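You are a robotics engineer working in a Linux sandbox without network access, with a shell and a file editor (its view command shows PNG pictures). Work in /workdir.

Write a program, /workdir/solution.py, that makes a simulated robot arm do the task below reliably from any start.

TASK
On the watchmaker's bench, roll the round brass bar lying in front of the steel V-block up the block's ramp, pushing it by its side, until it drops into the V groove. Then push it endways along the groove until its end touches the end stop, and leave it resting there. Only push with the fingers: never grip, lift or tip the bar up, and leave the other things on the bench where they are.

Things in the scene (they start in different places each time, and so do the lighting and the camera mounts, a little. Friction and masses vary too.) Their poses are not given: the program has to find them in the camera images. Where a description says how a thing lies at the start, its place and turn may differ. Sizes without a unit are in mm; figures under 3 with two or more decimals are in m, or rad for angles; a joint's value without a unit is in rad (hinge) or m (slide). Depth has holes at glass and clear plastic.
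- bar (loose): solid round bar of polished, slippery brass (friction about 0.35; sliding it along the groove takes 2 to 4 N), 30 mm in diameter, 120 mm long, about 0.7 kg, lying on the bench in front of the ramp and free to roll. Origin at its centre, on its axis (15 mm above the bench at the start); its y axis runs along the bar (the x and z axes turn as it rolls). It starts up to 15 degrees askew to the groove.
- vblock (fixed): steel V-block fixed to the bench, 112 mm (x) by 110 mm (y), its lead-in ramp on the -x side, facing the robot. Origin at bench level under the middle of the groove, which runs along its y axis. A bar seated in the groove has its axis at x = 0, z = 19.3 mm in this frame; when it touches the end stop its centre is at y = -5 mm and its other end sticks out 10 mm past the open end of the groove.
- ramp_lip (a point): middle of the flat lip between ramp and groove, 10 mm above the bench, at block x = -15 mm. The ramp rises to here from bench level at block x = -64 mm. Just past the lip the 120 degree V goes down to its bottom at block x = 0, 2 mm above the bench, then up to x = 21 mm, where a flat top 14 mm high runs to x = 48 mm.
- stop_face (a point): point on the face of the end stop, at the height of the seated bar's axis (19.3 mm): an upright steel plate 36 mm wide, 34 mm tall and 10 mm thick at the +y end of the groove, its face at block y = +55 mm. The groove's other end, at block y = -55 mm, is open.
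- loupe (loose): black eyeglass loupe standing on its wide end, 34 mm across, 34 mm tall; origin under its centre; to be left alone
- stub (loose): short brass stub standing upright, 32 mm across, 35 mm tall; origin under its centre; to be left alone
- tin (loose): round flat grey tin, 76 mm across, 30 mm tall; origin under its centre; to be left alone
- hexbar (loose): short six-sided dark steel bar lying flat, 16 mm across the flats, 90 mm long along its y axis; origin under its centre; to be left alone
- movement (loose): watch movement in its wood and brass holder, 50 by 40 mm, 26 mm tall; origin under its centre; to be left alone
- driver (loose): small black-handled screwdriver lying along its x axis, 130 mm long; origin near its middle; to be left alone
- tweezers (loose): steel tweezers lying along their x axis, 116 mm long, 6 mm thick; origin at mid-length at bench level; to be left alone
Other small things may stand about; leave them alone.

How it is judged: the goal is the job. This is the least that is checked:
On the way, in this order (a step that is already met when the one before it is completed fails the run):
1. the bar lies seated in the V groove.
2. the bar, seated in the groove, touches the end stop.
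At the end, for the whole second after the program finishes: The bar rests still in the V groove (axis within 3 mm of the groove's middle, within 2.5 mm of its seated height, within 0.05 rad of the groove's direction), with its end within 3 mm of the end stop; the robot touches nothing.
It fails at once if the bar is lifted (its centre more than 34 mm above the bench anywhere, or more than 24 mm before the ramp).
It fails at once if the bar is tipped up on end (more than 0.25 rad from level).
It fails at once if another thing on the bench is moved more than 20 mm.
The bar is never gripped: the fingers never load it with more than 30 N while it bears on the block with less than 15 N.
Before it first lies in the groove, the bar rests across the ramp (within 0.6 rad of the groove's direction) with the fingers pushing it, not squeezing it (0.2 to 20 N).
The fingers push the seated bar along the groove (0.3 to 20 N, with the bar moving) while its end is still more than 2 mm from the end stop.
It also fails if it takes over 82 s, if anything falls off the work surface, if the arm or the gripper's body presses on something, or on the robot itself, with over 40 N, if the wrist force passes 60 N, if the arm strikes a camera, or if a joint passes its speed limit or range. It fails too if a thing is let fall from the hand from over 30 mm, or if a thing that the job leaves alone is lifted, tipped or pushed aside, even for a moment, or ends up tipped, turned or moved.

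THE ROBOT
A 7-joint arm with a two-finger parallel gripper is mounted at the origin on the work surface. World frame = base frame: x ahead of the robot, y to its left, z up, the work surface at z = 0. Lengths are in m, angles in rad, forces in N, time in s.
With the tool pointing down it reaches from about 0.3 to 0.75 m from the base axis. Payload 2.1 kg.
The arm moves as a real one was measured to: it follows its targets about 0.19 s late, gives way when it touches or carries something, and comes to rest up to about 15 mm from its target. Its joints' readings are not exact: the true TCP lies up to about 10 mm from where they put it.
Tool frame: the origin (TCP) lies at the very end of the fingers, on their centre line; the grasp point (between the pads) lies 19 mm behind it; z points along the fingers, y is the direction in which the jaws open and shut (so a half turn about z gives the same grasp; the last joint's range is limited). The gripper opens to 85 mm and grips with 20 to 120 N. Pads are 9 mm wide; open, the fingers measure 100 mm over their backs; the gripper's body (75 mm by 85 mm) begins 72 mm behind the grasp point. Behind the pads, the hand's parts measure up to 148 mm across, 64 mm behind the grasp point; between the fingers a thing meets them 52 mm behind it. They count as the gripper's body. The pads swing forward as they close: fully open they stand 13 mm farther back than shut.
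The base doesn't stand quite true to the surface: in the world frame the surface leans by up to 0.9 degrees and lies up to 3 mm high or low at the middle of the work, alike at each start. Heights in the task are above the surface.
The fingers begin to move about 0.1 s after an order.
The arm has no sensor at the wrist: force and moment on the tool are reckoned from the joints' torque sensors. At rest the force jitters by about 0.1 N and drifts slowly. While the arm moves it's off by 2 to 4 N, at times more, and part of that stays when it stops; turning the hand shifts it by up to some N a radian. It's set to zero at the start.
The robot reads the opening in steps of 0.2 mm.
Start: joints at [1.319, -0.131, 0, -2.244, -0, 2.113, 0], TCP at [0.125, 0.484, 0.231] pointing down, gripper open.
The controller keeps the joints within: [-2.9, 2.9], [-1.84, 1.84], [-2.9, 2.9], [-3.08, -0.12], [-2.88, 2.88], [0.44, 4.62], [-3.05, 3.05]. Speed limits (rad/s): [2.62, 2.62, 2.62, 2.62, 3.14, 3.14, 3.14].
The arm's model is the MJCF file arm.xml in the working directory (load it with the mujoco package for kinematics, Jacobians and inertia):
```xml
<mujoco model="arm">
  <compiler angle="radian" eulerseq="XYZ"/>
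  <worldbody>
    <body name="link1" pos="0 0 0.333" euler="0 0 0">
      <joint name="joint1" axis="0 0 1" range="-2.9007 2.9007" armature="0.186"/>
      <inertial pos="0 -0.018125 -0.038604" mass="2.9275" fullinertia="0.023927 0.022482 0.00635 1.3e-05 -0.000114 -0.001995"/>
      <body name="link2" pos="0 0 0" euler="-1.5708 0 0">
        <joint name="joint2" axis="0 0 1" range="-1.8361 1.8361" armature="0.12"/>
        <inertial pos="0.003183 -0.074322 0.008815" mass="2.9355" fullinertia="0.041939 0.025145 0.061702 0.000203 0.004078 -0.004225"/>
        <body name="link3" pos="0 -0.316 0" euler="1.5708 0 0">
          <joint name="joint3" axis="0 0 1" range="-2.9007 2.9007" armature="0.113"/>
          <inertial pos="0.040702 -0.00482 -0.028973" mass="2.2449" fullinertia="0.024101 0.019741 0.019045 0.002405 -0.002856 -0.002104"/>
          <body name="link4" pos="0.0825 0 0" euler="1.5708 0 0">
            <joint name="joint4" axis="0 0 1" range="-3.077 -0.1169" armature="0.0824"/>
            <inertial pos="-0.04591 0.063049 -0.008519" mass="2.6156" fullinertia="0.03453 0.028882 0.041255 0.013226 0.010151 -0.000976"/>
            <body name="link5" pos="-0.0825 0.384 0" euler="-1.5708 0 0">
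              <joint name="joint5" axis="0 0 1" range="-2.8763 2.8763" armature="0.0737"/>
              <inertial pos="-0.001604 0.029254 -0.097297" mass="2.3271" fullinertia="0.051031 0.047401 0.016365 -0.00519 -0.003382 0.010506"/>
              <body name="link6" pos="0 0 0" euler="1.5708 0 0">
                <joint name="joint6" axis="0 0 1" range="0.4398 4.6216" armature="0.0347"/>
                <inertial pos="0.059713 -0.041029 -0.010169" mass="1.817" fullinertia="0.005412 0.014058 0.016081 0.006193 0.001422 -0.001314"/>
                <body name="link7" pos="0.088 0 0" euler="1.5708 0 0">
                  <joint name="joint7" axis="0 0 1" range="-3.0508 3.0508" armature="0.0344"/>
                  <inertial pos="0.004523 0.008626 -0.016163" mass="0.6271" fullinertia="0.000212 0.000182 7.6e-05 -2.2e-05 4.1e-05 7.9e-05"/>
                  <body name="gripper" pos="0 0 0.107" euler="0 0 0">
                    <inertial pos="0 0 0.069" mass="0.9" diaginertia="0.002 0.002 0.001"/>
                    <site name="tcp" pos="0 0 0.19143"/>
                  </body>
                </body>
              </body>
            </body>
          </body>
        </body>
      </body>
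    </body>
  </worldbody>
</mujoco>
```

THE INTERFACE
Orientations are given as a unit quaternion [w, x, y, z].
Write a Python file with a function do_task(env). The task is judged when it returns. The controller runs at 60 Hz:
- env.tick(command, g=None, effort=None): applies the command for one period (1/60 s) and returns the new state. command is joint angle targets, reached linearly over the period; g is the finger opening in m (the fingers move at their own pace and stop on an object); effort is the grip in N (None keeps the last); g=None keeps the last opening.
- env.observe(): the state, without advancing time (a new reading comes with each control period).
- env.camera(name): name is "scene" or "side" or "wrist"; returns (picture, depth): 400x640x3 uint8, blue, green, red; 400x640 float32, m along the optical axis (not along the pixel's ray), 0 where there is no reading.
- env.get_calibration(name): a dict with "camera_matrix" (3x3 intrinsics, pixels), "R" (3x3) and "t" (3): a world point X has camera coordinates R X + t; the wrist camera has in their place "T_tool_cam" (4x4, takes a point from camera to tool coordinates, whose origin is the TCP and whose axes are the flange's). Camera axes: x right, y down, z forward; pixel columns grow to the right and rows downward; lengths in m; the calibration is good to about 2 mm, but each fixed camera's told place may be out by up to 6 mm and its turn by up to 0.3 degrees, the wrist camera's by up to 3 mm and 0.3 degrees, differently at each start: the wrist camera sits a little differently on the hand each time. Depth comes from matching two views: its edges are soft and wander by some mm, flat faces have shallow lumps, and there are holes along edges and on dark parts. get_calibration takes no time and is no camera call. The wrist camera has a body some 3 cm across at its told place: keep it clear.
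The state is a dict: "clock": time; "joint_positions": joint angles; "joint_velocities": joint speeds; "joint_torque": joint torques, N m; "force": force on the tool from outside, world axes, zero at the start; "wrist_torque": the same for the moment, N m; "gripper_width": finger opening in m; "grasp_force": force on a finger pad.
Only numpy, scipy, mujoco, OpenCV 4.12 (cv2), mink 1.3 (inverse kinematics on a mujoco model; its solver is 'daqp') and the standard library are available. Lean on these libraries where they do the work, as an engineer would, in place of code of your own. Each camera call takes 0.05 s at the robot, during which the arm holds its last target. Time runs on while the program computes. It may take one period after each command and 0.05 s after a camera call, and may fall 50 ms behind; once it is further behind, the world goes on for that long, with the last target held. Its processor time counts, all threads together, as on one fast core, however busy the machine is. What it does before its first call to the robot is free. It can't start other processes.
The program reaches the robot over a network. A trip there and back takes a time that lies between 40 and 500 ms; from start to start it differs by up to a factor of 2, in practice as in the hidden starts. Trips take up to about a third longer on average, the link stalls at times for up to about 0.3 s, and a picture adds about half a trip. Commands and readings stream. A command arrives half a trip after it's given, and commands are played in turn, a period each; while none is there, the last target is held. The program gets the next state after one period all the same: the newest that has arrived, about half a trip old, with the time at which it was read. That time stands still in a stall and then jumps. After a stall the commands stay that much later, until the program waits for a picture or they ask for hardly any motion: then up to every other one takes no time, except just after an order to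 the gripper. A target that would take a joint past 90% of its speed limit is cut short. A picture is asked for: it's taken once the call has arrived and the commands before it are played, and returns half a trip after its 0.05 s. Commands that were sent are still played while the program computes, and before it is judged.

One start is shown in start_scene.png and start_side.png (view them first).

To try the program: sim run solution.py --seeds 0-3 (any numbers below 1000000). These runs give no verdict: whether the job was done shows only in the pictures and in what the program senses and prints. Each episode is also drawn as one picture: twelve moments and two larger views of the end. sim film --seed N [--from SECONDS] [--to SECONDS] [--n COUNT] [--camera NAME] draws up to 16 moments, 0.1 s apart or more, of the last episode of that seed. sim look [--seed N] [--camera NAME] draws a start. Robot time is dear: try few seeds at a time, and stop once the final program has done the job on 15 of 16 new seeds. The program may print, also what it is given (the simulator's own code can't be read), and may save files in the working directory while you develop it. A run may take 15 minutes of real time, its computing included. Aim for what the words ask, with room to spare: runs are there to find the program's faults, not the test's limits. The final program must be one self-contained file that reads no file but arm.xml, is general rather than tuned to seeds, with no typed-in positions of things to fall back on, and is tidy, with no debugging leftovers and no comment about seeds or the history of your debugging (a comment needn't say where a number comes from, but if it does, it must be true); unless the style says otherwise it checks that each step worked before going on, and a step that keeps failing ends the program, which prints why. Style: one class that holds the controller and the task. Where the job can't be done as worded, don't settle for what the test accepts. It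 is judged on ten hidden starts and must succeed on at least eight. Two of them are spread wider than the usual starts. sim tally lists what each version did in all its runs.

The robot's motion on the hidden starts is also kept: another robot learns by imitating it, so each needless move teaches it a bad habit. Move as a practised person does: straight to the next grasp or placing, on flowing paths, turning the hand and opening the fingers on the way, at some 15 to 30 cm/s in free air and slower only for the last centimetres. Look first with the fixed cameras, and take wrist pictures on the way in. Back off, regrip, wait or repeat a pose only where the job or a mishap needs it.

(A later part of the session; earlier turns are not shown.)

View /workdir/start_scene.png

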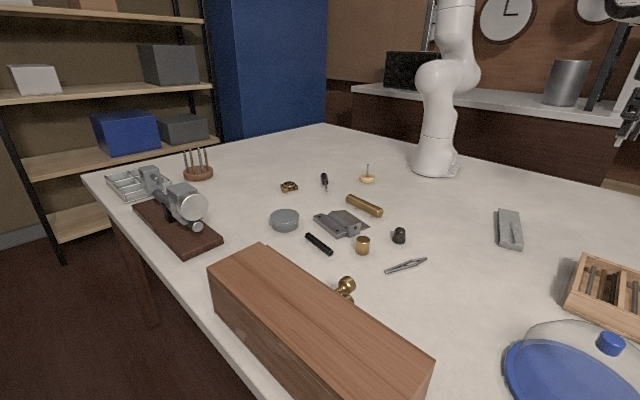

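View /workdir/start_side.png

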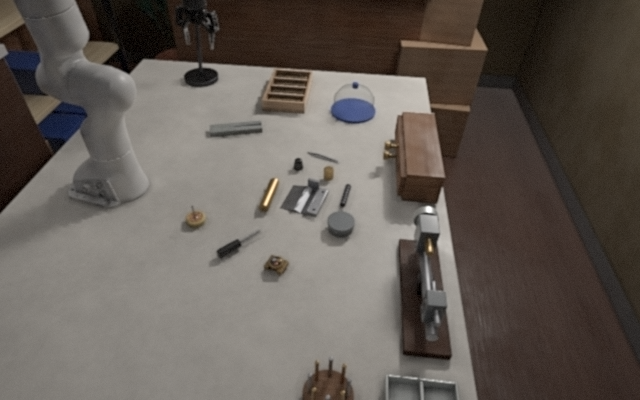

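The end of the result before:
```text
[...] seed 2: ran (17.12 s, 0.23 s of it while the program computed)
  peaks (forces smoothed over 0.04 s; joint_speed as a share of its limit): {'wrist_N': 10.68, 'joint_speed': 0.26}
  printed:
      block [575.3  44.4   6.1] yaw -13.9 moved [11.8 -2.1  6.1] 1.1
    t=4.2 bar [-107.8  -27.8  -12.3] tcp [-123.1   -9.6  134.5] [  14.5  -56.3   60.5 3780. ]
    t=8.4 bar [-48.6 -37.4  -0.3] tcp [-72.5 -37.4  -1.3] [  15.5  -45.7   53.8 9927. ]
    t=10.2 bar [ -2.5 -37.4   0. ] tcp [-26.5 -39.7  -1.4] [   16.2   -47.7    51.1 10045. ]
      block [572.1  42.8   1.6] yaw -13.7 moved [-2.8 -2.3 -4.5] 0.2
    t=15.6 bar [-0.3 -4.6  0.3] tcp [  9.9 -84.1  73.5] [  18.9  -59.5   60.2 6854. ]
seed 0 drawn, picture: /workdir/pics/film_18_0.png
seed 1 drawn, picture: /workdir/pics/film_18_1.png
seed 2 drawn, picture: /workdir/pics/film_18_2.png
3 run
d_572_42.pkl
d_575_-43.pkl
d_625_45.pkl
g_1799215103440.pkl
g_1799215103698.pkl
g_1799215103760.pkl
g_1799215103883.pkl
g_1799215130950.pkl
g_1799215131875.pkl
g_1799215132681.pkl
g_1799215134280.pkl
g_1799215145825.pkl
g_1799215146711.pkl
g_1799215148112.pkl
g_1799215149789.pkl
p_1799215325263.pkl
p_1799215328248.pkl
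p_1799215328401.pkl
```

View /workdir/pics/film_18_0.png

```bash
cd /workdir; cat > show.py <<'E'
import pickle,sys,numpy as np,cv2
np.set_printoptions(precision=1,suppress=True,linewidth=200)
rows=[]
for k,f in enumerate(sys.argv[2:]):
    log,shots=pickle.load(open(f,'rb'))
    rows.append(np.hstack([s[5][0][100:,60:560] for s in shots[2:6]]))
    if k<int(sys.argv[1]):
        print(f,[s[6] for s in shots])
        for i in range(shots[2][6]-60,len(log),9):
            l=log[i];print(i,'%.2f'%l['t'],l['tgt']*1e3,l['tcp']*1e3,'trim',l['trim']*1e3,'F',l['f'],'w%.0f v%.0f'%(l['w']*1e3,l['v']*1e3))
W=max(r.shape[1] for r in rows)
cv2.imwrite('o.png',np.vstack([np.pad(r,((0,0),(0,W-r.shape[1]),(0,0))) for r in rows]))
E
python show.py 2 data/d_575_-43.pkl data/d_572_42.pkl data/d_625_45.pkl
```

View /workdir/o.png

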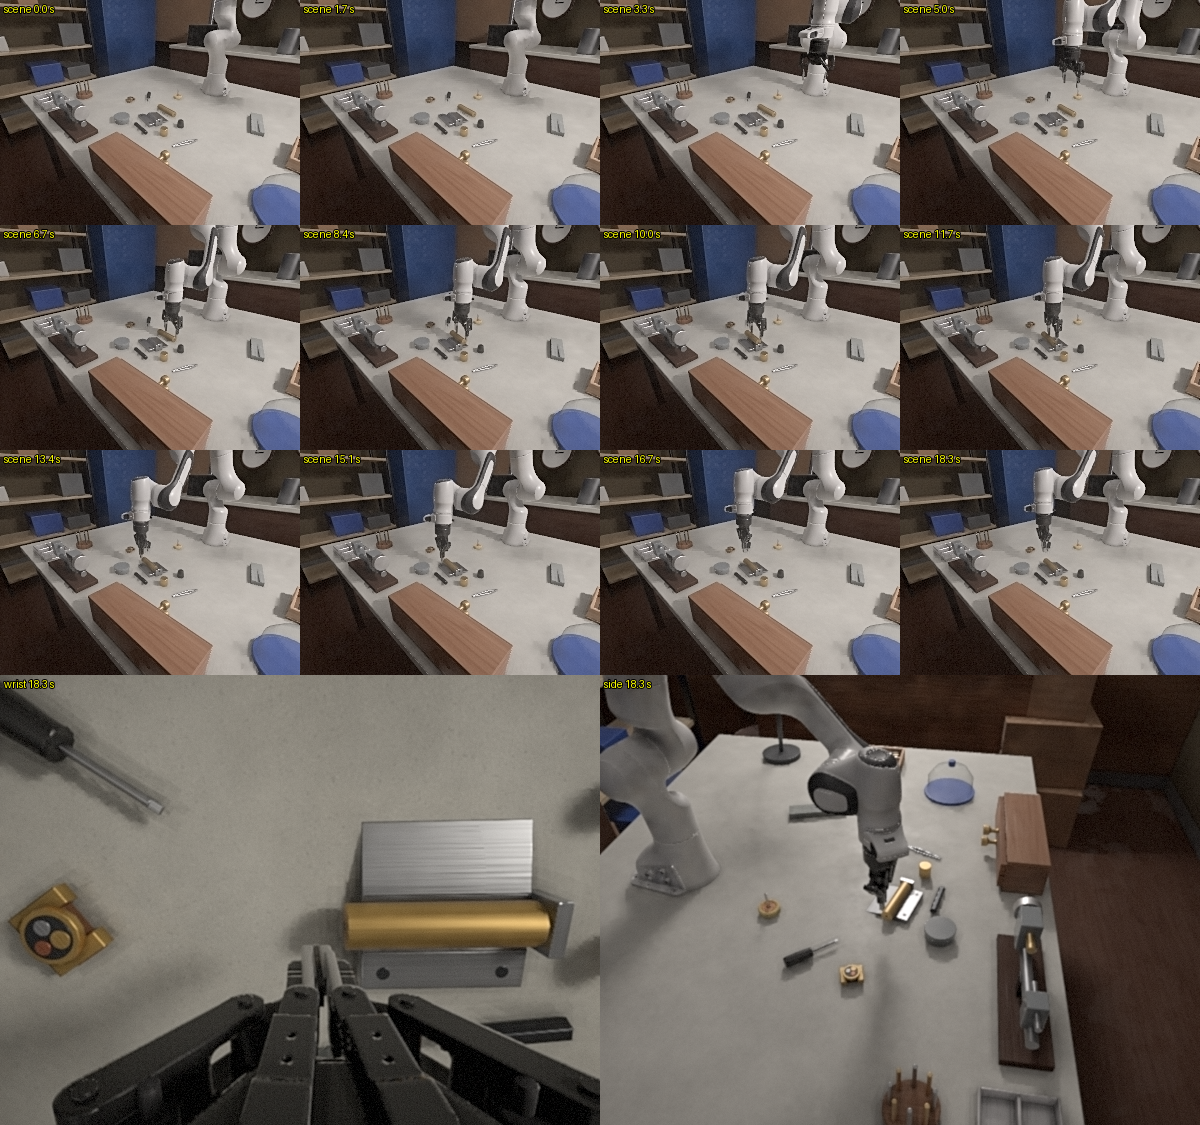

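```text
data/d_575_-43.pkl [0, 0, 202, 415, 510, 840]
142 3.35 [-147.7   31.3  148.3] [-237.9  126.7  169.6] trim [ 0. -0.  0.] F [ 4.5 -2.9  0.1] w85 v272
151 3.50 [-125.4    6.8  143.4] [-214.    94.7  162.6] trim [ 0. -0.  0.] F [ 3.6 -2.3 -0.1] w85 v269
160 3.65 [-113.3   -6.4  140.7] [-188.8   64.   156.7] trim [ 0. -0.  0.] F [ 4.9 -3.9 -1.5] w85 v269
169 3.79 [-110.1   -9.9  140. ] [-164.    35.7  152.1] trim [ 0. -0.  0.] F [ 5.5 -5.  -0.5] w85 v262
178 3.95 [-110.  -10.  140.] [-139.4    7.7  146.5] trim [ 0. -0.  0.] F [ 5.  -5.5 -0.2] w85 v203
187 4.09 [-110.  -10.  140.] [-124.8   -8.1  141.4] trim [ 0. -0.  0.] F [ 5.5 -4.8 -0.4] w85 v108
196 4.24 [-110.  -10.  140.] [-117.9  -13.4  137.8] trim [1.6 1.3 0.3] F [ 6.1 -5.4 -0.2] w85 v29
205 4.86 [-121.7  -27.2  133.3] [-124.8  -29.2  132.2] trim [2.4 2.4 0.8] F [ 5.9 -5.6 -1.6] w85 v4
214 4.99 [-123.1  -27.1  126.2] [-124.6  -29.1  132.2] trim [3.  2.8 0.8] F [ 5.9 -5.6 -1.7] w85 v2
223 5.15 [-127.4  -26.7  105.3] [-124.6  -29.1  132.1] trim [3.6 3.3 0.6] F [ 5.8 -5.6 -1.6] w85 v2
232 5.32 [-132.1  -26.2   82.2] [-124.7  -29.   131.7] trim [4.1 3.7 0.5] F [ 6.  -5.6 -1.4] w85 v9
241 5.46 [-136.8  -25.8   59.2] [-123.2  -28.1  127.1] trim [4.1 3.7 0.5] F [ 6.7 -6.   0.7] w85 v72
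250 5.61 [-141.   -25.4   37.1] [-124.2  -26.8  110.4] trim [4.1 3.7 0.5] F [ 6.7 -5.6  0.6] w85 v141
259 5.76 [-141.8  -25.2   22. ] [-128.5  -25.6   87.1] trim [4.1 3.7 0.5] F [ 7.4 -5.7  0.1] w85 v168
268 5.91 [-140.8  -25.2   10.3] [-133.7  -25.1   62.8] trim [4.1 3.7 0.5] F [ 7.6 -6.1  0.1] w85 v162
277 6.03 [-139.2  -25.2   -0.4] [-137.5  -25.    45.3] trim [4.1 3.7 0.5] F [ 6.6 -5.5 -0.3] w85 v141
286 6.20 [-133.8  -24.8   -4. ] [-140.3  -24.8   25.4] trim [4.1 3.7 0.5] F [ 7.5 -5.8 -0.6] w85 v90
295 6.35 [-126.4  -24.1   -4. ] [-140.4  -24.5   13.3] trim [4.  3.6 0.5] F [ 7.5 -5.4 -0.2] w85 v74
304 6.52 [-119.   -23.5   -4. ] [-140.9  -24.1    2.1] trim [4.  3.4 0.5] F [ 6.9 -6.1  0.1] w85 v56
313 6.66 [-111.5  -22.9   -4. ] [-138.6  -23.4   -3. ] trim [4.2 3.1 0.6] F [ 6.1 -5.8 -0.1] w85 v40
322 6.81 [-104.1  -22.3   -4. ] [-131.1  -21.7   -3.5] trim [4.3 2.6 0.5] F [ 3.8 -6.2  0.2] w85 v55
331 6.93 [-96.7 -21.7  -4. ] [-124.   -20.2   -2.6] trim [4.3 1.9 0.3] F [ 4.7 -5.6 -0.2] w85 v64
340 7.09 [-89.3 -21.1  -4. ] [-114.1  -18.4   -2.1] trim [ 4.4  0.9 -0.1] F [ 4.5 -5.9 -0.5] w85 v62
349 7.26 [-81.8 -20.7  -4. ] [-104.9  -17.7   -2.6] trim [ 4.5 -0.2 -0.5] F [ 5.6 -5.4 -1. ] w85 v51
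358 7.41 [-74.3 -20.6  -4. ] [-97.4 -17.8  -3.1] trim [ 4.6 -1.2 -0.7] F [ 5.1 -6.  -0.2] w85 v41
367 7.54 [-67.1 -20.6  -3.6] [-92.3 -17.5  -3.7] trim [ 4.7 -2.  -0.9] F [ 5.5 -5.2 -0.6] w85 v40
376 7.71 [-61.1 -20.6  -2.5] [-90.2 -17.7  -3.3] trim [ 4.8 -2.8 -0.9] F [ 0.8 -4.6  3.6] w85 v19
385 7.86 [-59.5 -20.6  -2.1] [-87.7 -17.8  -1.3] trim [ 4.9 -3.6 -1.2] F [-0.4 -4.4  4.9] w85 v28
394 8.01 [-59.5 -20.6  -2.1] [-82.8 -18.5   0.3] trim [ 5.2 -4.2 -2. ] F [-0.9 -4.6  5.1] w85 v42
403 8.16 [-59.5 -20.6  -2.1] [-76.8 -19.5   1.4] trim [ 6.  -4.6 -3.1] F [-0.5 -4.3  5.7] w85 v38
412 8.31 [-59.5 -20.6  -2.1] [-73.1 -20.3   1.5] trim [ 7.2 -4.8 -4.3] F [-1.1 -4.7  6.6] w85 v15
421 8.93 [-59.2 -20.6  -2.1] [-72.4 -20.8   0.3] trim [ 9.4 -4.8 -5. ] F [-2.7 -4.4  9.4] w85 v2
430 9.07 [-55.4 -20.6  -1.3] [-72.4 -20.8   0.3] trim [11.7 -4.9 -5.6] F [-2.7 -4.4  9.3] w85 v2
439 9.22 [-48.3 -20.6   0.2] [-72.4 -20.8   0.3] trim [11.9 -5.6 -6.1] F [-3.1 -4.5  9.7] w85 v1
448 9.38 [-41.1 -20.6   1.7] [-70.6 -21.    0.4] trim [12.1 -6.3 -6.6] F [-2.8 -4.8  9.1] w85 v25
457 9.45 [-33.9 -20.6   3.2] [-68.3 -21.3   0.8] trim [12.2 -6.8 -7.2] F [-3.4 -5.3  8.8] w85 v39
466 9.66 [-28.4 -20.6   4.3] [-58.7 -22.5   2.7] trim [12.2 -6.6 -8.1] F [-2.9 -6.5  8.6] w85 v51
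475 9.82 [-27.5 -20.6   4.5] [-51.7 -23.4   3.8] trim [12.  -6.2 -9. ] F [-2.7 -6.6  9. ] w85 v42
484 9.95 [-27.5 -20.6   4.5] [-46.3 -24.    4.8] trim [11.9 -5.6 -9.9] F [-2.9 -7.1  9.8] w85 v44
493 10.12 [-27.5 -20.6   4.5] [-33.7 -24.7   4.8] trim [ 11.7  -5.  -10.3] F [ 6.4 -5.6  1. ] w85 v91
502 10.26 [-27.5 -20.6   4.5] [-25.3 -26.    0.2] trim [11.4 -4.  -9.9] F [ 3.8 -6.8  3.1] w85 v50
511 10.90 [-27.5 -20.7   4.6] [-26.7 -26.2  -3.5] trim [10.9 -2.7 -8.5] F [ 2.7 -7.4  6.2] w85 v1
520 11.05 [-30.1 -25.9  13. ] [-26.8 -26.2  -3.5] trim [10.7 -1.5 -6.7] F [ 2.7 -7.4  6.2] w85 v1
529 11.18 [-32.7 -31.2  21.5] [-26.7 -26.2  -3.5] trim [10.4 -0.3 -4.9] F [ 2.7 -7.4  6.2] w85 v3
538 11.34 [-32.4 -32.3  22.2] [-26.7 -26.2  -3.4] trim [10.1  0.9 -3.1] F [ 2.5 -7.6  5.7] w85 v3
547 11.50 [-28.6 -44.5  29.4] [-25.6 -26.5  -0.9] trim [ 9.7  2.2 -1.5] F [ 4.6 -6.1 -1.5] w85 v31
556 11.63 [-22.5 -64.   40.8] [-24.9 -27.4   3.4] trim [ 9.4  3.1 -0.8] F [ 3.  -5.7  0.3] w78 v39
565 11.79 [-15.7 -83.   50.2] [-24.9 -28.1   9.5] trim [ 9.4  3.1 -0.8] F [ 4.1 -5.1 -1. ] w54 v37
574 11.95 [ -5.3 -95.9  44.5] [-23.8 -35.9  16. ] trim [ 9.4  3.1 -0.8] F [ 5.  -2.9 -2.1] w30 v103
583 12.09 [  -0.1 -100.    32.2] [-19.5 -52.2  25.4] trim [ 9.4  3.1 -0.8] F [ 6.5 -5.  -1.8] w9 v177
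592 12.23 [   0.  -100.    20.7] [ -8.  -72.7  37.7] trim [ 9.4  3.1 -0.8] F [ 6.5 -5.6 -0.5] w0 v178
601 12.40 [ -0.  -97.3  14.4] [  1.9 -92.2  43.6] trim [ 9.   2.6 -0.8] F [ 5.5 -6.   0.7] w0 v90
610 12.54 [  0.  -91.6  14. ] [  3.6 -98.7  37.4] trim [ 7.7  2.  -1.1] F [ 7.3 -6.   0.9] w0 v76
619 12.70 [  0.  -85.7  14. ] [  2.  -98.8  24.7] trim [ 7.2  1.8 -1.1] F [  6.8 -10.1   5.8] w-0 v59
628 12.85 [  0.  -80.1  14. ] [   4.8 -100.2   21.4] trim [ 6.4  1.7 -1.1] F [ 6.7 -7.4  6.6] w-0 v18
637 13.01 [  0.  -76.8  14. ] [  5.8 -99.1  22. ] trim [ 5.2  1.6 -1.1] F [  7.3 -10.6   6.4] w-0 v13
646 13.14 [  0.  -74.6  14. ] [  7.1 -97.7  22.7] trim [ 3.8  1.6 -2.5] F [  7.8 -12.    6.7] w-0 v22
655 13.28 [ -0.  -72.4  14. ] [  7.8 -94.1  23.3] trim [ 2.1  2.3 -4.6] F [  7.8 -12.3   6. ] w-0 v35
664 13.44 [  0.  -70.2  14. ] [  8.4 -87.8  22.9] trim [ 0.3  3.  -6.6] F [  7.8 -10.9   4. ] w-0 v35
673 13.59 [  0.  -68.2  14. ] [  9.3 -84.5  21.7] trim [-1.7  4.  -8.5] F [  8.5 -11.2   5. ] w-0 v16
682 13.74 [ -0.  -67.5  14. ] [ 10.  -82.2  20.7] trim [-3.8  5.2 -9.8] F [  9.5 -11.5   5. ] w-0 v18
691 13.91 [  0.  -67.5  14. ] [ 11.1 -79.   19.2] trim [-6.1  6.5 -9.8] F [ 10.2 -11.3   5.6] w-0 v25
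700 14.05 [  0.  -67.5  14. ] [ 11.9 -76.1  17.8] trim [-8.7  7.5 -9.7] F [ 10.3 -10.7   5.2] w-0 v25
709 14.18 [  0.  -67.5  14. ] [ 12.5 -73.7  16.5] trim [-11.1   7.4  -9.7] F [ 11.  -10.8   5. ] w-0 v18
718 14.35 [  0.  -67.5  14. ] [ 12.8 -71.6  15.6] trim [-12.6   7.   -9.6] F [ 11.8 -10.9   4.4] w-0 v9
727 14.48 [  0.  -67.5  14. ] [ 12.9 -70.6  15.1] trim [-12.6   7.   -9.6] F [ 12.5 -11.3   4.7] w-0 v6
736 14.64 [  0.  -67.5  14. ] [ 13.  -69.9  14.6] trim [-12.6   7.   -9.6] F [ 13.  -11.1   4.9] w-0 v3
745 14.79 [  0.  -67.6  14. ] [ 13.1 -69.8  14.3] trim [-12.6   7.   -9.6] F [ 12.9 -10.7   5.2] w-0 v2
754 14.96 [  0.  -72.1  14.5] [ 13.2 -69.7  14.2] trim [-12.6   7.   -9.6] F [ 12.9 -10.7   5.2] w-0 v2
763 15.11 [  0.  -82.1  18.7] [ 13.2 -69.7  14.2] trim [-12.6   7.   -9.6] F [ 13.  -10.7   5.2] w-0 v1
772 15.23 [  0.  -87.5  36.6] [ 13.2 -69.7  14.2] trim [-12.6   7.   -9.6] F [ 13.  -10.8   5.3] w-0 v2
781 15.38 [  0.  -90.9  58.9] [ 13.2 -70.   14.2] trim [-12.6   7.   -9.6] F [12.8 -8.1  5.1] w-0 v4
790 15.53 [  0.  -92.4  69.5] [ 13.2 -70.7  14.9] trim [-12.6   7.   -9.6] F [11.2 -4.4  1.7] w0 v14
799 15.69 [  0.  -92.5  70. ] [  8.8 -73.8  20.5] trim [-12.6   7.   -9.6] F [10.1 -4.5 -2.2] w0 v91
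808 15.83 [  0.  -92.5  70. ] [  1.6 -80.3  34. ] trim [-12.6   7.   -9.6] F [ 6.4 -6.3 -2.1] w0 v130
817 16.00 [  0.  -92.5  70. ] [ -1.1 -84.5  51.5] trim [-12.2   5.9  -9.7] F [ 6.4 -5.4 -0.9] w0 v72
826 16.15 [  0.  -92.5  70. ] [ -3.1 -84.9  56.3] trim [-11.8   4.6  -9.5] F [ 6.7 -5.4 -1.3] w0 v15
835 16.28 [  0.  -92.5  70. ] [ -5.2 -85.1  55.1] trim [-10.9   3.   -6.9] F [ 6.8 -5.6 -0.7] w0 v15
data/d_572_42.pkl [0, 0, 182, 409, 494, 796]
122 2.86 [-165.4   31.   151.7] [-258.    98.6  171.8] trim [0.  0.  0.1] F [-1.9 -1.3 -0.8] w85 v274
131 3.01 [-136.     9.2  145.5] [-226.9   72.4  166.6] trim [0.  0.  0.1] F [-1.7 -1.4 -0.3] w85 v272
140 3.17 [-117.3   -4.6  141.5] [-196.    44.1  158.1] trim [0.  0.  0.1] F [-1.9 -1.1  0.1] w85 v267
149 3.31 [-110.7   -9.5  140.1] [-167.7   20.6  151.7] trim [0.  0.  0.1] F [-1.7 -2.2  1. ] w85 v256
158 3.45 [-110.  -10.  140.] [-142.3    1.   146.3] trim [0.  0.  0.1] F [-1.4 -1.5 -0.2] w85 v197
167 3.62 [-110.  -10.  140.] [-123.   -12.6  140.7] trim [0.  0.  0.1] F [-0.7 -2.6  1.3] w85 v93
176 3.76 [-110.  -10.  140.] [-116.5  -15.6  137.8] trim [0.9 1.1 0.3] F [-2.3 -2.4  1.1] w85 v25
185 4.28 [-119.5   -6.1  136. ] [-122.8   -9.4  134.8] trim [1.9 2.2 0.8] F [-2.1 -2.4  1.6] w85 v5
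194 4.42 [-121.7   -7.5  129.2] [-122.5   -9.2  134.9] trim [2.5 2.8 0.6] F [-1.9 -2.4  1.7] w85 v1
203 4.59 [-128.1  -11.6  109.2] [-122.5   -9.2  134.7] trim [2.9 3.4 0.3] F [-1.9 -2.3  1.8] w85 v2
212 4.73 [-135.2  -16.1   87.2] [-122.6   -9.1  134.2] trim [ 3.4  3.9 -0. ] F [-1.5 -2.1  2.3] w85 v12
221 4.86 [-142.2  -20.7   65.2] [-121.8   -8.7  129.8] trim [ 3.4  3.9 -0. ] F [-0.3 -1.7  3.4] w85 v70
230 5.01 [-149.1  -25.2   43.4] [-125.1   -9.9  112.4] trim [ 3.4  3.9 -0. ] F [-0.6 -0.8  1.5] w85 v158
239 5.19 [-152.5  -27.6   26.2] [-134.3  -13.4   84. ] trim [ 3.4  3.9 -0. ] F [-1.1 -1.7  1.4] w85 v158
248 5.30 [-151.8  -27.8   14.1] [-139.7  -15.6   68. ] trim [ 3.4  3.9 -0. ] F [-1.9 -1.4  1.2] w85 v155
257 5.48 [-150.6  -27.8    2.7] [-148.3  -20.5   42.4] trim [ 3.4  3.9 -0. ] F [-2.5 -1.7  1.2] w85 v139
266 5.63 [-146.7  -28.3   -3.6] [-152.2  -23.4   25.8] trim [ 3.4  3.9 -0. ] F [-2.6 -1.9  1.1] w85 v92
275 5.78 [-139.5  -29.3   -4. ] [-152.2  -24.1   13.8] trim [ 3.4  3.7 -0. ] F [-1.9 -1.9  2.4] w85 v73
284 5.93 [-132.1  -30.4   -4. ] [-152.4  -24.9    3.4] trim [ 3.6  2.9 -0. ] F [-2.7 -1.9  1.9] w85 v64
293 6.07 [-124.7  -31.4   -4. ] [-151.1  -26.    -2.8] trim [4.  2.4 0.2] F [-3.  -1.3  1.2] w85 v39
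302 6.22 [-117.3  -32.5   -4. ] [-144.3  -26.7   -4.2] trim [4.1 2.  0.4] F [-3.5 -1.3  2.3] w85 v56
311 6.39 [-109.9  -33.6   -4. ] [-134.1  -27.6   -3.2] trim [4.1 1.5 0.3] F [-2.6 -1.9 -0. ] w85 v64
320 6.53 [-102.4  -34.6   -4. ] [-125.1  -28.7   -2.6] trim [4.  0.9 0.1] F [-3.1 -2.4 -0.1] w85 v65
329 6.68 [-95.  -35.7  -4. ] [-116.3  -30.2   -2.8] trim [ 3.9  0.4 -0.2] F [-3.3 -1.9 -0.4] w85 v54
338 6.83 [-87.6 -36.7  -4. ] [-109.   -31.8   -3.3] trim [ 3.8 -0.1 -0.5] F [-3.4 -1.7  0.9] w85 v40
347 6.97 [-80.2 -37.3  -4. ] [-103.9  -33.6   -3.6] trim [ 3.8 -0.4 -0.6] F [-4.2 -1.5  1. ] w85 v42
356 7.14 [-72.7 -37.4  -4. ] [-96.5 -35.6  -3.7] trim [ 3.8 -0.5 -0.7] F [-4.3 -1.3  1.1] w85 v48
365 7.25 [-65.5 -37.4  -3.3] [-91.4 -36.7  -3.8] trim [ 3.8 -0.5 -0.7] F [-8.  -1.3  4.6] w85 v31
374 7.42 [-60.4 -37.4  -2.3] [-88.9 -37.2  -2.5] trim [ 3.8 -0.3 -0.9] F [-10.7  -1.2   6.1] w85 v17
383 7.59 [-59.5 -37.4  -2.1] [-85.1 -37.4  -0.2] trim [ 3.8 -0.2 -1.4] F [-11.3  -1.6   6.6] w85 v37
392 7.72 [-59.5 -37.4  -2.1] [-79.3 -37.4   1.5] trim [ 4.  -0.2 -2.4] F [-10.4  -2.1   5.3] w85 v48
401 7.89 [-59.5 -37.4  -2.1] [-73.1 -37.5   2.1] trim [ 4.3 -0.2 -3.8] F [-10.3  -2.    6.3] w85 v23
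410 8.44 [-59.5 -37.4  -2.1] [-72.4 -37.4  -1.5] trim [ 5.3 -0.1 -4.9] F [-9.7 -2.2  7.6] w85 v5
419 8.59 [-58.2 -37.4  -1.9] [-72.2 -37.3  -1.9] trim [ 7.7 -0.1 -5.1] F [-9.8 -2.4  7.5] w85 v3
428 8.73 [-52.3 -37.4  -0.6] [-72.1 -37.3  -1.9] trim [10.3 -0.2 -5.1] F [-9.8 -2.4  7.5] w85 v1
437 8.88 [-45.1 -37.4   0.9] [-71.3 -37.3  -1.8] trim [10.4 -0.8 -5.1] F [-10.1  -2.4   7.5] w85 v13
446 9.04 [-37.9 -37.4   2.4] [-67.4 -37.2  -1.1] trim [10.6 -1.4 -5.2] F [-10.7  -2.2   6.3] w85 v41
455 9.18 [-31.  -37.4   3.8] [-60.3 -37.3   0.3] trim [10.6 -1.7 -5.6] F [-10.2  -2.5   6.1] w85 v56
464 9.33 [-27.6 -37.4   4.5] [-51.8 -37.7   1.9] trim [10.6 -1.7 -6.1] F [-9.9 -2.2  5.9] w85 v56
473 9.48 [-27.5 -37.4   4.5] [-43.2 -38.    3.4] trim [10.6 -1.6 -6.6] F [-6.6 -2.5  2.8] w85 v86
482 9.62 [-27.5 -37.4   4.5] [-31.  -38.5   3.2] trim [10.5 -1.5 -6.8] F [-3.5 -2.3  1. ] w85 v87
491 9.77 [-27.5 -37.4   4.5] [-26.1 -39.8  -0.5] trim [10.4 -1.1 -6.4] F [-7.  -1.8  5.5] w85 v26
500 10.33 [-28.1 -38.3   7. ] [-26.5 -39.7  -1.4] trim [10.1 -0.6 -5.1] F [-6.3 -2.5  4.7] w85 v2
509 10.48 [-32.2 -44.1  22.2] [-26.5 -39.7  -1.4] trim [ 9.8 -0.1 -3.8] F [-6.3 -2.6  4.6] w85 v0
518 10.63 [-32.5 -44.7  23.7] [-26.5 -39.7  -1.3] trim [ 9.6  0.4 -2.5] F [-6.3 -2.5  4.4] w85 v1
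527 10.79 [-30.7 -50.9  26.9] [-26.4 -40.   -0.1] trim [ 9.4  1.  -1.2] F [-3.6 -1.6 -0.4] w85 v25
536 10.93 [-25.4 -69.2  36.4] [-24.8 -41.5   5.4] trim [ 9.   1.7 -0.7] F [-4.1 -1.5 -1.1] w84 v46
545 11.10 [-19.5 -89.2  46.8] [-24.7 -41.9  12.1] trim [ 8.8  1.9 -0.7] F [-4.1 -1.5 -0.5] w59 v34
554 11.24 [ -11.3 -106.4   49.9] [-24.2 -47.4  17. ] trim [ 8.8  1.9 -0.7] F [-5.7  0.4 -0.3] w38 v85
563 11.38 [  -1.8 -115.4   38.9] [-21.3 -62.   24. ] trim [ 8.8  1.9 -0.7] F [-5.3  0.   0.5] w17 v146
572 11.56 [  -0.  -116.9   27. ] [ -9.3 -87.8  37.2] trim [ 8.8  1.9 -0.7] F [-2.7 -1.7 -0.7] w0 v189
581 11.68 [   0.  -116.1   16.8] [  -0.8 -105.2   42.7] trim [ 8.8  1.9 -0.7] F [-1.6 -2.1 -0.2] w0 v127
590 11.85 [   0.  -111.6   14. ] [   3.5 -117.2   39.3] trim [ 8.   1.8 -1. ] F [-0.5 -1.7  1.5] w0 v66
599 12.00 [   0.  -105.6   14. ] [   1.4 -118.1   27.9] trim [ 7.4  2.1 -1.2] F [-0.4 -2.1  1.8] w0 v84
608 12.14 [  0.  -99.7  14. ] [   0.5 -116.9   17. ] trim [ 7.2  2.3 -1.2] F [-1.1 -1.9  0.1] w0 v65
617 12.30 [  0.  -93.7  14. ] [   0.2 -113.3   11. ] trim [ 7.1  2.5 -0.9] F [-0.8 -2.5  0.2] w0 v36
626 12.43 [  0.  -87.8  14. ] [   0.7 -108.2   10.8] trim [ 7.   2.5 -0.1] F [-0.8 -7.1 -1.1] w-0 v33
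635 12.60 [  0.  -81.9  14. ] [   0.7 -104.    11. ] trim [6.8 2.6 0.6] F [-1.  -6.  -1.5] w-0 v24
644 12.74 [  0.  -77.6  14. ] [  0.7 -99.8  11.1] trim [6.7 2.5 1.2] F [-1.2 -5.9 -1. ] w-0 v36
653 12.89 [ -0.  -75.2  14. ] [  0.6 -93.9  11.4] trim [6.5 2.6 1.8] F [-2.  -5.8 -1.1] w-0 v45
662 13.03 [  0. -73.  14.] [  0.6 -87.9  11.9] trim [6.4 2.6 2.4] F [-1.9 -5.3 -1.5] w-0 v38
671 13.20 [ -0.  -70.7  14. ] [  0.5 -82.7  12.4] trim [6.3 2.6 2.8] F [-2.3 -5.7 -1.1] w-0 v20
680 13.35 [ -0.  -68.6  14. ] [  0.6 -80.3  12.7] trim [6.2 2.6 3.1] F [-2.2 -5.9 -1.1] w-0 v11
689 13.50 [ -0.  -67.5  14. ] [  0.6 -78.7  12.9] trim [6.  2.8 3.4] F [-2.6 -6.1 -0.8] w-0 v12
698 13.65 [  0.  -67.5  14. ] [  0.6 -76.7  13.2] trim [5.9 3.2 3.6] F [-2.1 -5.5 -1.1] w-0 v16
707 13.78 [  0.  -67.5  14. ] [  0.7 -74.7  13.4] trim [5.7 3.6 3.8] F [-1.8 -5.4 -1.6] w-0 v15
716 13.96 [  0.  -67.5  14. ] [  0.7 -73.4  13.6] trim [5.6 4.1 3.9] F [-1.8 -6.3 -1.4] w-0 v2
725 14.08 [  0.  -70.3  14.3] [  0.7 -73.4  13.6] trim [5.4 5.  4. ] F [-1.8 -6.4 -1.4] w-0 v3
734 14.25 [  0.  -80.1  16.8] [  0.7 -73.4  13.6] trim [5.3 5.1 4.2] F [-1.8 -6.2 -1.4] w-0 v2
743 14.39 [  0.  -86.7  31.6] [  0.7 -73.4  13.6] trim [5.1 5.2 4.5] F [-1.8 -6.3 -1.3] w-0 v1
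752 14.54 [  0.  -90.2  54.3] [  0.8 -73.7  13.6] trim [5.  5.3 4.7] F [-1.7 -3.7 -1. ] w-0 v4
761 14.70 [  0.  -92.3  68.6] [  3.6 -75.2  15.7] trim [5.  5.3 4.7] F [-1.4 -1.9 -2. ] w0 v48
770 14.85 [  0.  -92.5  70. ] [  6.9 -79.6  26.6] trim [5.  5.3 4.7] F [-1.9 -1.8 -2.7] w0 v122
779 15.00 [  0.  -92.5  70. ] [  9.6 -83.3  48.1] trim [5.  5.3 4.7] F [-2.3 -1.1 -1. ] w0 v154
788 15.15 [  0.  -92.5  70. ] [ 10.7 -84.8  66.2] trim [3.2 4.2 4.6] F [-3.3 -1.7 -0.1] w0 v79
```

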